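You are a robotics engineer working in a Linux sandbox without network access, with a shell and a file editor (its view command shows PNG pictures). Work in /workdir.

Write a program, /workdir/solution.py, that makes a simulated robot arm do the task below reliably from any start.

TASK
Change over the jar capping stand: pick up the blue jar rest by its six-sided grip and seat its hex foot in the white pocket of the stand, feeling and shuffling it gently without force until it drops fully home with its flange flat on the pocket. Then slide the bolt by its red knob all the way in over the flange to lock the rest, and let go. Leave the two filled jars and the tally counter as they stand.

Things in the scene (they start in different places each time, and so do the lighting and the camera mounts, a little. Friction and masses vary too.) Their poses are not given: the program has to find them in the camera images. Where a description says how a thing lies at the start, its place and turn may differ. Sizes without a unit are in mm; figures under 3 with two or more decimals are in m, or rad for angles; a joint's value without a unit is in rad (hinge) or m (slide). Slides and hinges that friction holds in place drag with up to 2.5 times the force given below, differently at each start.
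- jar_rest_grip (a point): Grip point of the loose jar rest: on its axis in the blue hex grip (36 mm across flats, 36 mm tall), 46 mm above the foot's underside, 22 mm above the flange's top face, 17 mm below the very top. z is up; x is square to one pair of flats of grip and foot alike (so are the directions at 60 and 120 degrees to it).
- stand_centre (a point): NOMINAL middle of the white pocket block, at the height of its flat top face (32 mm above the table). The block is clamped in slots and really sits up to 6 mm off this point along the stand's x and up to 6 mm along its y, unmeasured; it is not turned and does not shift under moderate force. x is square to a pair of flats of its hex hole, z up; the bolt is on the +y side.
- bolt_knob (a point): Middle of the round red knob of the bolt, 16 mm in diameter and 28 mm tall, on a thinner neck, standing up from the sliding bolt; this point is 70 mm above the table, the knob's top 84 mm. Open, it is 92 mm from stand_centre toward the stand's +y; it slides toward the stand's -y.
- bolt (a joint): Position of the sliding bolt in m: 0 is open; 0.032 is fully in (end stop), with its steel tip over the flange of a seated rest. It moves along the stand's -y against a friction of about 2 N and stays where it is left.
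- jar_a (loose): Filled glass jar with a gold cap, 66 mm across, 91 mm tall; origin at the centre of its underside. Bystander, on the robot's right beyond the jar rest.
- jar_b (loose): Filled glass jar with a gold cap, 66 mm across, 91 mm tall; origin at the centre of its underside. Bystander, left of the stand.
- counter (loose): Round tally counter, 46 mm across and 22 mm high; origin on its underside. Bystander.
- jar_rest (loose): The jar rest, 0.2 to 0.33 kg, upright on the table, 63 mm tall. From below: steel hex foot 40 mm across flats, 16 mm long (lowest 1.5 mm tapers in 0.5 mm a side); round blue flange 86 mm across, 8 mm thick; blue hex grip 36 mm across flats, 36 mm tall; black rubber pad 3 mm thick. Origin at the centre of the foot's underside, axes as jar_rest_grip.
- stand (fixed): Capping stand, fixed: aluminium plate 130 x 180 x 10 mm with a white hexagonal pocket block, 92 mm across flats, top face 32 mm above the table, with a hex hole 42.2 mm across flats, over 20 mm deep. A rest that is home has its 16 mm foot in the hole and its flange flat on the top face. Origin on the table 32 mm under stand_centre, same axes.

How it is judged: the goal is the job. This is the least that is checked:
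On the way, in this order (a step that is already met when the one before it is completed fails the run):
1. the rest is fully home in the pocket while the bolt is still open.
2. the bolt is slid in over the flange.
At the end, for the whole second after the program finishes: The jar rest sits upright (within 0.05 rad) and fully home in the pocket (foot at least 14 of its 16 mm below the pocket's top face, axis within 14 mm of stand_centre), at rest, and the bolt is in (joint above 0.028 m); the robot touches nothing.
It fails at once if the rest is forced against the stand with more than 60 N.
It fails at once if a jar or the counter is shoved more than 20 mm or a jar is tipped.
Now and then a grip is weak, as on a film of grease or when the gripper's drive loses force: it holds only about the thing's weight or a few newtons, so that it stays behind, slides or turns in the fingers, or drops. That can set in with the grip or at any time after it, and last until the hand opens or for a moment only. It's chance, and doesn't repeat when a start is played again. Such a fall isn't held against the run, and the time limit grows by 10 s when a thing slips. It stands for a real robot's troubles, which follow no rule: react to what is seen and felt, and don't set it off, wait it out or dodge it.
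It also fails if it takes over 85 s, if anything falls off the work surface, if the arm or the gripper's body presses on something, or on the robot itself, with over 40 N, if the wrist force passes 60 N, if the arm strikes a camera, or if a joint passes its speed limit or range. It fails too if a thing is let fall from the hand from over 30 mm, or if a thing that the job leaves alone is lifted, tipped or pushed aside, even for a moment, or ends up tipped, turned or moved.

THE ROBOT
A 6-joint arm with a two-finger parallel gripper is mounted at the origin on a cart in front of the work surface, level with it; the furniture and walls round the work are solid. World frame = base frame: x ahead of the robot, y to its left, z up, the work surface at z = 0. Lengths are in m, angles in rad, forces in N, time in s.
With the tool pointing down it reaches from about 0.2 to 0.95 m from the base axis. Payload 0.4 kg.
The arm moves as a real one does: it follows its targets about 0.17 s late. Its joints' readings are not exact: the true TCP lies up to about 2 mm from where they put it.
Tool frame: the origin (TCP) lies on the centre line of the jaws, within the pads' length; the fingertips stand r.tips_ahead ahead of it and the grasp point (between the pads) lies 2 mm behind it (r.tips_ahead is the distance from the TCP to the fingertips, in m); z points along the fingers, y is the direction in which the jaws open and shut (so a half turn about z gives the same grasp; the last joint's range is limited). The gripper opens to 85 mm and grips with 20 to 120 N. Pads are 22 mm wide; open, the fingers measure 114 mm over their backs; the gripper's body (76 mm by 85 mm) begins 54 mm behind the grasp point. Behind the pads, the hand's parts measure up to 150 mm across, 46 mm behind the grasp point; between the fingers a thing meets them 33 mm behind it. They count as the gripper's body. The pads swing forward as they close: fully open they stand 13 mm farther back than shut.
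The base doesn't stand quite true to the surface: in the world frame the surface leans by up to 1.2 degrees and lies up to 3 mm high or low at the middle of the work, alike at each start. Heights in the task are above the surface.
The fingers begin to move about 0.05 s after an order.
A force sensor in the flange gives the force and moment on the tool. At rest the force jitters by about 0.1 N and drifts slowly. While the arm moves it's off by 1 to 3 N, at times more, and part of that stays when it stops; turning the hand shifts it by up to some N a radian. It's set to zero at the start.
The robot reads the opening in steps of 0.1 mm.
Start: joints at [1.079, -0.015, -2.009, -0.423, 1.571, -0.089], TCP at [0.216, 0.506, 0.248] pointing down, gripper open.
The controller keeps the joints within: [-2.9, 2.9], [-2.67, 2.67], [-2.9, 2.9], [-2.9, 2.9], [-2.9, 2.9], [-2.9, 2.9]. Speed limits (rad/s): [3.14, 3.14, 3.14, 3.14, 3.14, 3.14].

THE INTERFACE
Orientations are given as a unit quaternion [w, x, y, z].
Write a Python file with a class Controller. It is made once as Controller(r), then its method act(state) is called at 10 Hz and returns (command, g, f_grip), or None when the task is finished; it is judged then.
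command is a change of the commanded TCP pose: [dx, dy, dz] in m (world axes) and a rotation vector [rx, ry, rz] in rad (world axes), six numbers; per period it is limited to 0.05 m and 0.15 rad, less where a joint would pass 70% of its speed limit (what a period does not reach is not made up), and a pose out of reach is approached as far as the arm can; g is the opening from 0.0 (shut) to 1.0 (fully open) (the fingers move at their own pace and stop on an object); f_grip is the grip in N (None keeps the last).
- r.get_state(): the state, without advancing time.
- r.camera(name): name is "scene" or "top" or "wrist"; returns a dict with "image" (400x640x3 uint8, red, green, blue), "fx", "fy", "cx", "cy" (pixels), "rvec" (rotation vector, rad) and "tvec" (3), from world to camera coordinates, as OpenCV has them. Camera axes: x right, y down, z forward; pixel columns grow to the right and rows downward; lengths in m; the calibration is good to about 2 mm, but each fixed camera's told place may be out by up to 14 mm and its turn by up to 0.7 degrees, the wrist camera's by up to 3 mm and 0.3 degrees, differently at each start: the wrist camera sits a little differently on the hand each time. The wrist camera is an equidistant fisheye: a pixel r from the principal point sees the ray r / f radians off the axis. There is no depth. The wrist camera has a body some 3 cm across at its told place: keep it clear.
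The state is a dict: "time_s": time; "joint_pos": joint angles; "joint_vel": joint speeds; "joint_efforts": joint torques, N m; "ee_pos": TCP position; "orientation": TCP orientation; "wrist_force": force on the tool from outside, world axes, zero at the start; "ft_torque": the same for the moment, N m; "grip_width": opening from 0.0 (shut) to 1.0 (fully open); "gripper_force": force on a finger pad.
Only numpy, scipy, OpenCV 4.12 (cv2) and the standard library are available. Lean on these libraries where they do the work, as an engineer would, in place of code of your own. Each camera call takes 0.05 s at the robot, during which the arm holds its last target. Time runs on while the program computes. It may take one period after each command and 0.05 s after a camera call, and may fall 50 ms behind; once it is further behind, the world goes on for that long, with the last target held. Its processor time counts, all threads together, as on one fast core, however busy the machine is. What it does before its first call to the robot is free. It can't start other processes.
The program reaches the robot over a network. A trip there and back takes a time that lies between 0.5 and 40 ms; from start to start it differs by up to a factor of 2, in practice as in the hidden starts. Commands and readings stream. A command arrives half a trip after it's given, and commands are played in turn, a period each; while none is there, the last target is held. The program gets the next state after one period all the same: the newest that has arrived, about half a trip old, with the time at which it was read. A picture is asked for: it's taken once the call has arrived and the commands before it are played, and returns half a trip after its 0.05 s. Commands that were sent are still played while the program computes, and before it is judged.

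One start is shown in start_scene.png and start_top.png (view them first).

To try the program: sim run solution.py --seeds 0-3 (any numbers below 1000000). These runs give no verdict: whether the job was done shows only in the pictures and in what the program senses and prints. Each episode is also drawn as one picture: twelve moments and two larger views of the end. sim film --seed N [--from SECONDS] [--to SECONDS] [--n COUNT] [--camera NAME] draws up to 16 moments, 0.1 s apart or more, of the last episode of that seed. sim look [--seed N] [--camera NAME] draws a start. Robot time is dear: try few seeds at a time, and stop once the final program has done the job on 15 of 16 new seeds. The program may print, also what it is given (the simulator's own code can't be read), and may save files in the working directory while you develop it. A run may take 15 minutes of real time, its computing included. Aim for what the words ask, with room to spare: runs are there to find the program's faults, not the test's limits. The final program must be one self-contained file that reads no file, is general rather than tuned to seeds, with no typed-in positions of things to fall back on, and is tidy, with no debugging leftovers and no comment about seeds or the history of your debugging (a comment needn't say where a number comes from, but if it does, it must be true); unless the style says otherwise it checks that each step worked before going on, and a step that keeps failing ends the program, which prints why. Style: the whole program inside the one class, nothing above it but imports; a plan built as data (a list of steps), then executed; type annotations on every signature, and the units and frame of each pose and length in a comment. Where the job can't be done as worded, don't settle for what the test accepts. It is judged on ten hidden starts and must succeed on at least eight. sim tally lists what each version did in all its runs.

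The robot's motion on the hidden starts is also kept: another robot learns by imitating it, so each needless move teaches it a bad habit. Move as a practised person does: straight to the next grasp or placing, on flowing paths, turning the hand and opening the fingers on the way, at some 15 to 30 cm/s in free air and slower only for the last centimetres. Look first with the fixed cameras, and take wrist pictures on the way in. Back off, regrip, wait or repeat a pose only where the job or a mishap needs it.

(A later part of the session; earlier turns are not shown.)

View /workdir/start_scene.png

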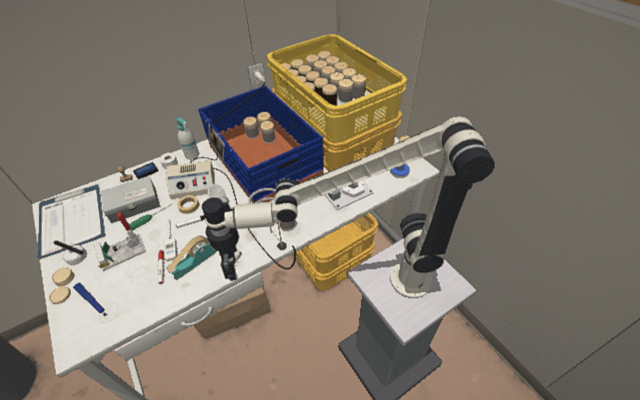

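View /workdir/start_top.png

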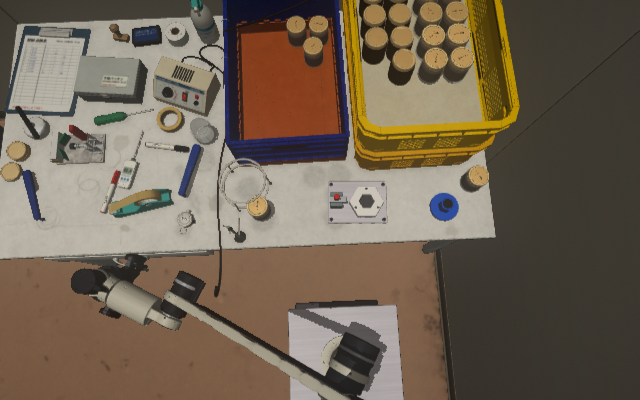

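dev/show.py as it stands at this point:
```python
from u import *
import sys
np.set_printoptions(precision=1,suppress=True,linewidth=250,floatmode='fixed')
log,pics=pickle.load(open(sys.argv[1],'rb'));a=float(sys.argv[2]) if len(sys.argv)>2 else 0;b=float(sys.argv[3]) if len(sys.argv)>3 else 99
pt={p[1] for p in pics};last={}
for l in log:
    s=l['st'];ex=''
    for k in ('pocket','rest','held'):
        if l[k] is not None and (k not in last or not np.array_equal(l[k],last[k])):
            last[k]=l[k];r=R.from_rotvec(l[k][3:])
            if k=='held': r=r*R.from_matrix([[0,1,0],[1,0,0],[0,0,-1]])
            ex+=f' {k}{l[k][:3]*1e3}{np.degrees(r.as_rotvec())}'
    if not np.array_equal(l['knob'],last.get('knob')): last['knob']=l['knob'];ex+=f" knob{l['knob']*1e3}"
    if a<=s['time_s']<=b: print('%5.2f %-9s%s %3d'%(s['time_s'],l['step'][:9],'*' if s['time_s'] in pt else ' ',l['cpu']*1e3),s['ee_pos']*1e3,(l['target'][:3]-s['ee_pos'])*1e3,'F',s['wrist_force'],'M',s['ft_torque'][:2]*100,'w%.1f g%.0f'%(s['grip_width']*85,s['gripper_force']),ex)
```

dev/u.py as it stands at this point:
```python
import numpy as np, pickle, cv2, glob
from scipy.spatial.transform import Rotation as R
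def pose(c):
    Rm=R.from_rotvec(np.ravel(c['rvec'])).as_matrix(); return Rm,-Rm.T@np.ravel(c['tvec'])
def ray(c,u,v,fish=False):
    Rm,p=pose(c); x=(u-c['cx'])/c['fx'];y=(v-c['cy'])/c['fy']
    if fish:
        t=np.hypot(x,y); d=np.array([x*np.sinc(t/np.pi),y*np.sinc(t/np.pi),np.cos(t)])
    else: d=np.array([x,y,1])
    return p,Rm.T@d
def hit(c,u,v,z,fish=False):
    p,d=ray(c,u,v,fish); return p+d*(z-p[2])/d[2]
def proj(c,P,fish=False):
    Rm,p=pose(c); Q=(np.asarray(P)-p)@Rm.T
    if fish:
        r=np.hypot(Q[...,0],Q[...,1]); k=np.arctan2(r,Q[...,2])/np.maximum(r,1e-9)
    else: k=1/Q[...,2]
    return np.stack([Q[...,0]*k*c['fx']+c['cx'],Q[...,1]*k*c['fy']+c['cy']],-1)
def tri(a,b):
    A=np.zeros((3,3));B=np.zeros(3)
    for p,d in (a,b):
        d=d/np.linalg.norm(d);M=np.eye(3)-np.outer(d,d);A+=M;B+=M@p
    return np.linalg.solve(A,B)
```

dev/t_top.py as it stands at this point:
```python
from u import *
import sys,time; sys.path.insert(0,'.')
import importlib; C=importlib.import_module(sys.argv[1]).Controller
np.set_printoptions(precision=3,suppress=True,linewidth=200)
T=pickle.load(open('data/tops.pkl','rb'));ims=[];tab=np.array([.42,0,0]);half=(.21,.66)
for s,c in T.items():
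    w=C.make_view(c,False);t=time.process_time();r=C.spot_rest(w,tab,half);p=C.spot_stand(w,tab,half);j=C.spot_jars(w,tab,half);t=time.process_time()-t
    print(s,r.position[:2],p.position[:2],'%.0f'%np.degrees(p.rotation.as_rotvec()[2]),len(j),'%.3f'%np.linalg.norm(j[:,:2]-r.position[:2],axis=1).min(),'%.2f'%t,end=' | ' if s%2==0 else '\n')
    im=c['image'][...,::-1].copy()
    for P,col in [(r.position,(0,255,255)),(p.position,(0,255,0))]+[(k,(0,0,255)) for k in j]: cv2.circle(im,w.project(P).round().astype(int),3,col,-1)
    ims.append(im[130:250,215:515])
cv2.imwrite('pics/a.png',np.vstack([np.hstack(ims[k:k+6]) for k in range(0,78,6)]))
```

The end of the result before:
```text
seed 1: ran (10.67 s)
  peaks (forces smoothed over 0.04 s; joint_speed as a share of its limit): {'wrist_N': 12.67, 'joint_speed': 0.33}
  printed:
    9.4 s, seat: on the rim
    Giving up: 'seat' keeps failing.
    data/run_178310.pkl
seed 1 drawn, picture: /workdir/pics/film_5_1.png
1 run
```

```bash
cd /workdir; python3 dev/show.py data/run_178310.pkl; cat > dev/pics.py <<'E'
from u import *
import sys
log,pics=pickle.load(open(sys.argv[1],'rb'));a=float(sys.argv[2]) if len(sys.argv)>2 else 0;b=float(sys.argv[3]) if len(sys.argv)>3 else 99
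ims=[]
for n,t,s,c in pics:
    if n=='wrist' and a<=t<=b:
        im=c['image'][:,100:540,::-1].copy();cv2.putText(im,'%.2f %s'%(t,s),(5,20),0,.6,(0,0,255),2);ims.append(im)
ims=ims[:16];ims+=[ims[0]*0]*(-len(ims)%4)
cv2.imwrite('pics/a.png',np.vstack([np.hstack(ims[k:k+4]) for k in range(0,len(ims),4)]))
E
python3 dev/pics.py data/run_178310.pkl 1
```

View /workdir/pics/a.png

```text
 0.00 survey   * 220 [213.7 504.6 245.7] [0.0 0.0 0.0] F [0.0 0.0 0.0] M [0.5 0.3] w85.0 g0  pocket[441.0  39.0  32.0][ 0.0  0.0 17.2] rest[ 444.0 -138.0    0.0][0.0 0.0 0.0] knob[0.0 0.0 0.0]
 0.15 reach res*  21 [213.7 504.5 245.7] [ 3.1 -6.3 -0.4] F [0.0 0.0 0.0] M [ 0.4 -0.2] w85.0 g0 
 0.30 reach res    1 [213.6 504.6 246.2] [  9.3 -18.9  -1.6] F [-0.1  0.6 -0.2] M [ 1.2 -0.0] w85.0 g0 
 0.40 reach res    0 [216.0 501.6 247.5] [ 16.1 -34.7  -4.1] F [0.1 1.1 0.9] M [4.4 1.9] w85.0 g0 
 0.50 reach res    1 [221.0 492.5 247.3] [ 23.3 -50.8  -5.5] F [-0.3  2.4  1.0] M [3.8 1.7] w85.0 g0 
 0.60 reach res    0 [228.8 477.4 246.5] [ 27.9 -60.8  -6.2] F [ 0.2  1.8 -0.5] M [3.3 2.7] w85.0 g0 
 0.70 reach res    2 [239.3 456.7 245.4] [ 29.6 -65.2  -6.7] F [ 0.4  0.5 -2.2] M [-0.1  1.6] w85.0 g0 
 0.80 reach res    0 [251.2 433.2 244.2] [ 29.9 -66.9  -6.9] F [-0.1 -0.1  0.0] M [0.4 0.3] w85.0 g0 
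 0.90 reach res    0 [263.7 408.9 243.0] [ 29.7 -67.6  -7.3] F [0.6 1.9 0.3] M [ 1.4 -0.5] w85.0 g0 
 1.00 reach res    1 [276.2 384.0 241.7] [ 29.5 -67.9  -7.6] F [0.5 0.3 1.7] M [ 0.2 -0.3] w85.0 g0 
 1.10 reach res    0 [288.4 359.0 240.1] [ 29.5 -68.0  -7.5] F [-0.7  1.2 -0.5] M [-1.0  0.9] w85.0 g0 
 1.20 reach res    1 [300.8 333.9 238.5] [ 29.5 -68.0  -7.5] F [ 0.9  1.5 -0.6] M [ 0.4 -0.4] w85.0 g0 
 1.30 reach res    0 [313.1 308.8 236.9] [ 29.4 -68.1  -7.5] F [0.2 1.8 2.7] M [ 2.0 -1.3] w85.0 g0 
 1.40 reach res    0 [325.3 283.8 235.4] [ 29.4 -68.1  -7.5] F [ 2.4  2.0 -0.7] M [-0.1 -0.2] w85.0 g0 
 1.50 reach res    0 [337.7 258.7 233.8] [ 29.4 -68.1  -7.4] F [ 1.2  1.8 -0.5] M [ 0.4 -0.2] w85.0 g0 
 1.60 reach res    1 [350.0 233.4 232.2] [ 29.3 -68.1  -7.4] F [ 0.4  4.3 -1.8] M [ 0.8 -0.1] w85.0 g0 
 1.70 reach res    2 [362.2 208.0 230.4] [ 29.4 -67.7  -7.2] F [ 0.1  1.2 -0.7] M [ 0.8 -0.8] w85.0 g0 
 1.80 reach res    1 [374.1 182.4 228.6] [ 29.7 -67.3  -6.9] F [0.0 3.9 1.1] M [-0.6  0.7] w85.0 g0 
 1.90 reach res    0 [386.4 157.2 228.0] [ 29.7 -67.2  -7.8] F [2.6 2.9 1.9] M [-0.1 -1.8] w85.0 g0 
 2.00 reach res    1 [397.4 131.8 224.9] [ 29.5 -66.3  -7.3] F [ 1.8  3.1 -0.4] M [ 1.8 -0.7] w85.0 g0 
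 2.10 reach res    0 [408.6 106.6 221.9] [ 26.3 -64.2  -9.3] F [ 1.8  3.4 -0.6] M [ 0.7 -0.8] w85.0 g0 
 2.20 reach res*  97 [419.9  81.2 219.8] [ 20.1 -60.8 -14.0] F [ 3.6  4.2 -1.8] M [ 0.7 -2.7] w85.0 g0  pocket[447.8  20.7  34.4][ 0.0  0.0 17.9] rest[ 450.8 -156.3    0.0][0.0 0.0 0.0]
 2.35 reach res    0 [431.3  50.4 214.8] [ 11.0 -50.5 -18.0] F [2.6 4.0 0.6] M [ 1.4 -2.1] w85.0 g0 
 2.45 reach res    1 [436.6  32.4 210.4] [  6.6 -52.7 -23.4] F [ 1.9  2.3 -0.0] M [ 1.5 -0.7] w85.0 g0 
 2.55 reach res*  85 [441.9  13.5 205.5] [  2.5 -53.9 -28.1] F [ 2.4  4.1 -0.2] M [ 2.5 -2.9] w85.0 g0  pocket[448.3  21.1  35.0][ 0.0  0.0 18.0]
 2.70 reach res    0 [444.5 -12.9 194.2] [  1.0 -47.7 -26.5] F [1.8 2.9 1.1] M [ 2.0 -0.4] w85.0 g0 
 2.80 reach res    0 [445.9 -28.1 186.7] [  0.7 -52.7 -28.6] F [1.7 3.4 1.5] M [ 1.4 -0.9] w85.0 g0 
 2.90 reach res*  58 [447.0 -47.5 177.8] [  0.7 -52.0 -28.4] F [ 0.7  4.1 -0.0] M [1.1 0.6] w85.0 g0  rest[ 451.1 -161.1    1.0][  0.0   0.0 -20.4]
 3.06 reach res    0 [448.0 -74.4 165.2] [  0.6 -42.2 -23.6] F [ 1.6  2.9 -0.3] M [ 3.5 -0.6] w85.0 g0 
 3.16 reach res    0 [449.2 -88.0 158.3] [  0.3 -44.3 -23.4] F [3.2 2.4 0.2] M [ 1.5 -0.5] w79.4 g0 
 3.26 reach res*  56 [ 448.9 -104.8  149.7] [  1.4 -39.8 -20.5] F [ 3.1  4.3 -0.9] M [ 1.5 -1.6] w65.9 g0  rest[ 451.7 -160.5    1.5][  0.0   0.0 -19.1]
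 3.41 reach res    1 [ 448.1 -125.6  139.0] [  2.9 -27.8 -16.4] F [3.1 3.7 0.5] M [ 3.5 -1.0] w55.9 g0 
 3.51 reach res    0 [ 448.8 -136.8  134.1] [  2.6 -22.0 -19.3] F [0.8 5.0 0.3] M [ 2.4 -2.3] w55.9 g0 
 3.61 reach res*  58 [ 449.5 -146.4  128.3] [  2.2 -14.1 -22.2] F [ 2.4  4.6 -1.8] M [ 0.4 -1.6] w55.9 g0  rest[ 452.5 -160.0    1.9][  0.0   0.0 -18.9]
 3.76 reach res    0 [ 450.1 -155.4  119.2] [  1.9  -4.9 -22.9] F [ 2.5  5.8 -1.2] M [-0.2 -1.3] w55.9 g0 
 3.86 reach res    0 [ 451.7 -158.7  113.5] [  0.5  -1.5 -26.3] F [ 1.4  5.0 -0.1] M [ 2.0 -0.8] w55.9 g0 
 3.96 reach res*  49 [ 453.7 -160.1  106.1] [ -1.3   0.0 -27.1] F [ 1.1  5.1 -1.0] M [ 1.6 -1.7] w55.9 g0  rest[ 452.9 -160.0    2.1][  0.0   0.0 -18.8]
 4.11 reach res    0 [ 453.9 -159.9   93.6] [ -1.3  -0.2 -22.1] F [ 2.9  5.7 -0.6] M [ 2.2 -1.7] w55.9 g0 
 4.21 reach res    0 [ 454.2 -159.9   86.5] [ -1.5  -0.1 -22.0] F [ 2.5  4.3 -0.4] M [-0.1 -1.9] w55.9 g0 
 4.31 reach res    0 [ 454.2 -159.6   78.8] [ -1.5  -0.5 -20.8] F [ 3.0  5.1 -0.4] M [ 2.2 -0.8] w55.9 g0 
 4.41 reach res    0 [ 454.3 -159.2   71.5] [ -1.6  -0.8 -18.2] F [1.4 5.3 1.0] M [ 1.9 -0.8] w55.9 g0 
 4.51 reach res    0 [ 454.5 -158.9   64.8] [ -1.6  -1.1 -14.5] F [ 2.2  4.9 -0.0] M [ 1.9 -0.5] w55.9 g0 
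 4.61 reach res    0 [ 454.5 -158.7   59.3] [ -1.7  -1.3 -10.2] F [2.2 4.9 0.8] M [3.7 0.1] w55.9 g0 
 4.71 reach res    0 [ 454.6 -158.6   55.3] [-1.7 -1.4 -6.2] F [ 2.4  4.4 -0.5] M [ 2.0 -0.9] w55.9 g0 
 4.81 reach res    0 [ 454.7 -158.6   53.1] [-1.8 -1.4 -4.0] F [2.2 5.5 0.5] M [ 2.8 -0.9] w55.9 g0 
 4.91 grip rest    0 [ 454.8 -158.6   52.2] [-1.9 -1.4 -3.1] F [2.1 5.0 0.7] M [ 3.7 -0.2] w55.9 g0 
 5.01 grip rest    0 [ 454.8 -158.6   51.9] [-2.0 -1.4 -2.9] F [2.0 4.9 0.6] M [ 2.5 -1.2] w50.1 g0 
 5.11 grip rest    0 [ 455.0 -158.5   51.9] [-2.1 -1.5 -2.8] F [ 0.0 10.4 10.8] M [23.2 65.1] w35.4 g16 
 5.21 carry    *  36 [ 455.1 -158.7   52.0] [-2.1 -1.3 -0.2] F [2.8 5.2 2.1] M [-0.5  3.4] w35.3 g31  held[-0.5 -2.3 48.9][-0.0 -0.3 -0.0]
 5.36 carry        0 [ 455.1 -158.7   52.0] [-1.9 -1.1  5.3] F [2.6 5.8 2.3] M [4.4 0.7] w35.3 g31 
 5.46 carry        0 [ 454.1 -158.3   52.1] [-0.5 -1.3 13.5] F [ 2.3  4.7 -1.8] M [-2.6 -7.2] w35.3 g31 
 5.56 carry    *  41 [ 452.9 -157.5   54.6] [ 1.3 -1.8 22.0] F [ 3.4  4.9 -3.1] M [-0.5 -3.1] w35.3 g31  held[-0.5 -2.4 48.5][ 0.0 -0.5 -0.0]
 5.71 carry        0 [ 452.8 -157.0   63.2] [ 1.8  1.0 22.5] F [ 1.4  4.6 -5.1] M [-0.6 -1.4] w35.3 g31 
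 5.81 carry        0 [ 454.1 -157.0   71.9] [ 0.7  8.7 20.1] F [ 1.4  4.1 -4.2] M [-3.5 -2.2] w35.3 g31 
 5.91 carry    *  39 [ 455.4 -155.2   81.5] [-0.7 19.0 14.1] F [ 1.1  5.9 -3.7] M [-5.0 -2.6] w35.3 g31  held[-0.5 -2.3 49.0][-0.0 -0.3 -0.0]
 6.06 carry        0 [ 456.3 -148.3   91.6] [-2.0 28.7  4.8] F [ 2.6  3.2 -2.4] M [-13.0   3.2] w35.3 g31 
 6.16 carry        1 [ 457.9 -140.4   96.8] [-4.2 38.8 -0.5] F [ 2.6  4.4 -3.7] M [-9.4 -3.7] w35.3 g31 
 6.26 carry    *  39 [ 458.8 -127.5  100.0] [-5.6 43.9 -3.7] F [ 2.2  5.3 -1.9] M [-5.1 -2.3] w35.3 g31  held[-0.5 -2.3 49.0][-0.0 -0.3 -0.0]
 6.41 carry        0 [ 458.7 -104.4  100.8] [-5.9 38.7 -4.5] F [ 2.7  5.8 -1.9] M [ 2.8 -1.4] w35.3 g31 
 6.51 carry        0 [457.7 -91.5 100.7] [-5.4 43.9 -4.5] F [ 2.9  2.8 -3.2] M [ 2.2 -3.8] w35.3 g31 
 6.61 carry    * 107 [456.9 -74.8 100.3] [-5.0 45.2 -4.2] F [ 1.5  4.0 -4.6] M [-2.1 -1.3] w35.3 g31  pocket[449.7  21.0  35.3][ 0.0  0.0 17.7] held[-0.5 -2.3 48.9][-0.0 -0.3 -0.0]
 6.77 carry        0 [456.6 -49.0 100.3] [-4.8 37.4 -4.1] F [ 2.3  3.4 -2.6] M [ 5.6 -4.4] w35.3 g31 
 6.87 carry        0 [455.9 -37.2 100.3] [-4.3 40.7 -4.7] F [ 3.6  4.0 -3.5] M [ 1.6 -5.0] w35.3 g31 
 6.97 carry    *  46 [455.7 -20.8 100.2] [-4.0 34.9 -6.3] F [ 0.9  4.5 -2.1] M [ 1.9 -1.1] w35.3 g31  held[-0.3 -2.3 48.7][ 0.0 -0.3 -0.0]
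 7.12 carry        2 [455.5   1.8  99.8] [-3.7 18.4 -8.2] F [ 0.2  5.4 -2.1] M [2.6 5.9] w35.3 g31 
 7.22 carry        0 [455.7  10.4  99.9] [ -3.9  11.4 -10.6] F [ 2.3  3.5 -3.5] M [ 2.5 -1.9] w35.3 g31 
 7.32 carry    *  51 [455.8  18.8  98.7] [ -4.0   2.9 -11.2] F [ 1.2  2.4 -2.6] M [ 3.7 -0.2] w35.3 g31  held[-0.6 -2.3 48.1][ 0.0 -0.9 -0.0]
 7.47 carry        0 [454.9  23.0  94.8] [-3.1 -1.3 -8.1] F [ 1.6  2.9 -2.6] M [1.2 1.0] w35.3 g31 
 7.57 seat         0 [454.4  22.8  92.4] [-2.5 -1.2 -6.5] F [ 1.2  3.1 -3.1] M [ 1.8 -1.0] w35.3 g31 
 7.67 seat         0 [454.1  22.4  90.6] [-2.2 -0.8 -5.5] F [ 2.3  2.3 -3.1] M [-0.2 -0.8] w35.3 g31 
 7.77 seat         0 [454.0  22.3  89.3] [-2.1 -0.7 -5.1] F [ 2.6  3.0 -1.9] M [ 4.1 -1.3] w35.3 g31 
 7.87 seat         0 [453.9  22.4  88.3] [-2.0 -0.8 -4.8] F [ 2.2  3.1 -2.7] M [-0.8 -1.0] w35.3 g31 
 7.97 seat         0 [453.8  22.4  87.4] [-2.0 -0.8 -4.8] F [ 3.0  2.6 -2.5] M [-0.6 -1.4] w35.3 g31 
 8.07 seat         0 [453.8  22.4  86.6] [-1.9 -0.8 -4.7] F [ 2.1  3.3 -2.4] M [-0.9 -0.7] w35.3 g31 
 8.17 seat         0 [453.8  22.5  85.8] [-1.9 -0.8 -4.7] F [ 2.7  3.0 -2.4] M [ 0.5 -0.8] w35.3 g31 
 8.27 seat         0 [453.8  22.6  85.0] [-1.9 -0.9 -4.7] F [ 1.8  3.2 -2.8] M [-0.2 -1.1] w35.3 g31 
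 8.37 seat         0 [453.8  22.7  84.2] [-1.9 -1.1 -4.7] F [ 1.7  2.7 -2.0] M [ 0.3 -0.5] w35.3 g31 
 8.47 seat         0 [453.8  22.9  83.3] [-1.9 -1.2 -4.7] F [ 1.9  3.0 -2.8] M [-0.1 -0.3] w35.3 g31 
 8.57 seat         0 [453.8  23.0  82.6] [-1.9 -1.3 -4.7] F [ 1.0  3.0 -1.6] M [-1.3  6.0] w35.3 g31 
 8.67 seat         0 [454.4  23.0  82.4] [-2.6 -1.4 -5.4] F [0.5 3.3 1.1] M [0.2 8.9] w35.3 g31 
 8.77 seat         0 [455.0  23.0  82.3] [-3.1 -1.4 -5.2] F [0.4 3.2 4.6] M [ 2.0 21.0] w35.3 g32 
 8.87 seat         0 [455.4  23.1  82.2] [-3.5 -1.5 -5.1] F [-3.3  3.3 10.1] M [ 8.1 78.6] w35.3 g32 
 8.97 seat         0 [455.6  23.3  82.2] [-3.7 -1.6 -5.1] F [-4.0  3.2 11.0] M [ 5.0 96.9] w35.3 g32 
 9.07 seat         0 [455.6  23.3  82.1] [-3.8 -1.7 -5.1] F [-4.4  3.4 11.2] M [  4.9 103.9] w35.3 g33 
 9.17 seat         0 [455.7  23.3  82.1] [-3.8 -1.7 -5.1] F [-4.7  3.0 11.5] M [  5.3 109.6] w35.3 g33 
 9.27 seat         0 [455.7  23.3  82.1] [-3.8 -1.7 -2.1] F [-4.4  3.3 11.6] M [  5.8 111.0] w35.3 g33 
 9.37 seat         0 [455.7  23.3  82.1] [-3.8 -1.7 -2.1] F [-4.4  3.1 11.7] M [  5.8 111.5] w35.3 g33
```

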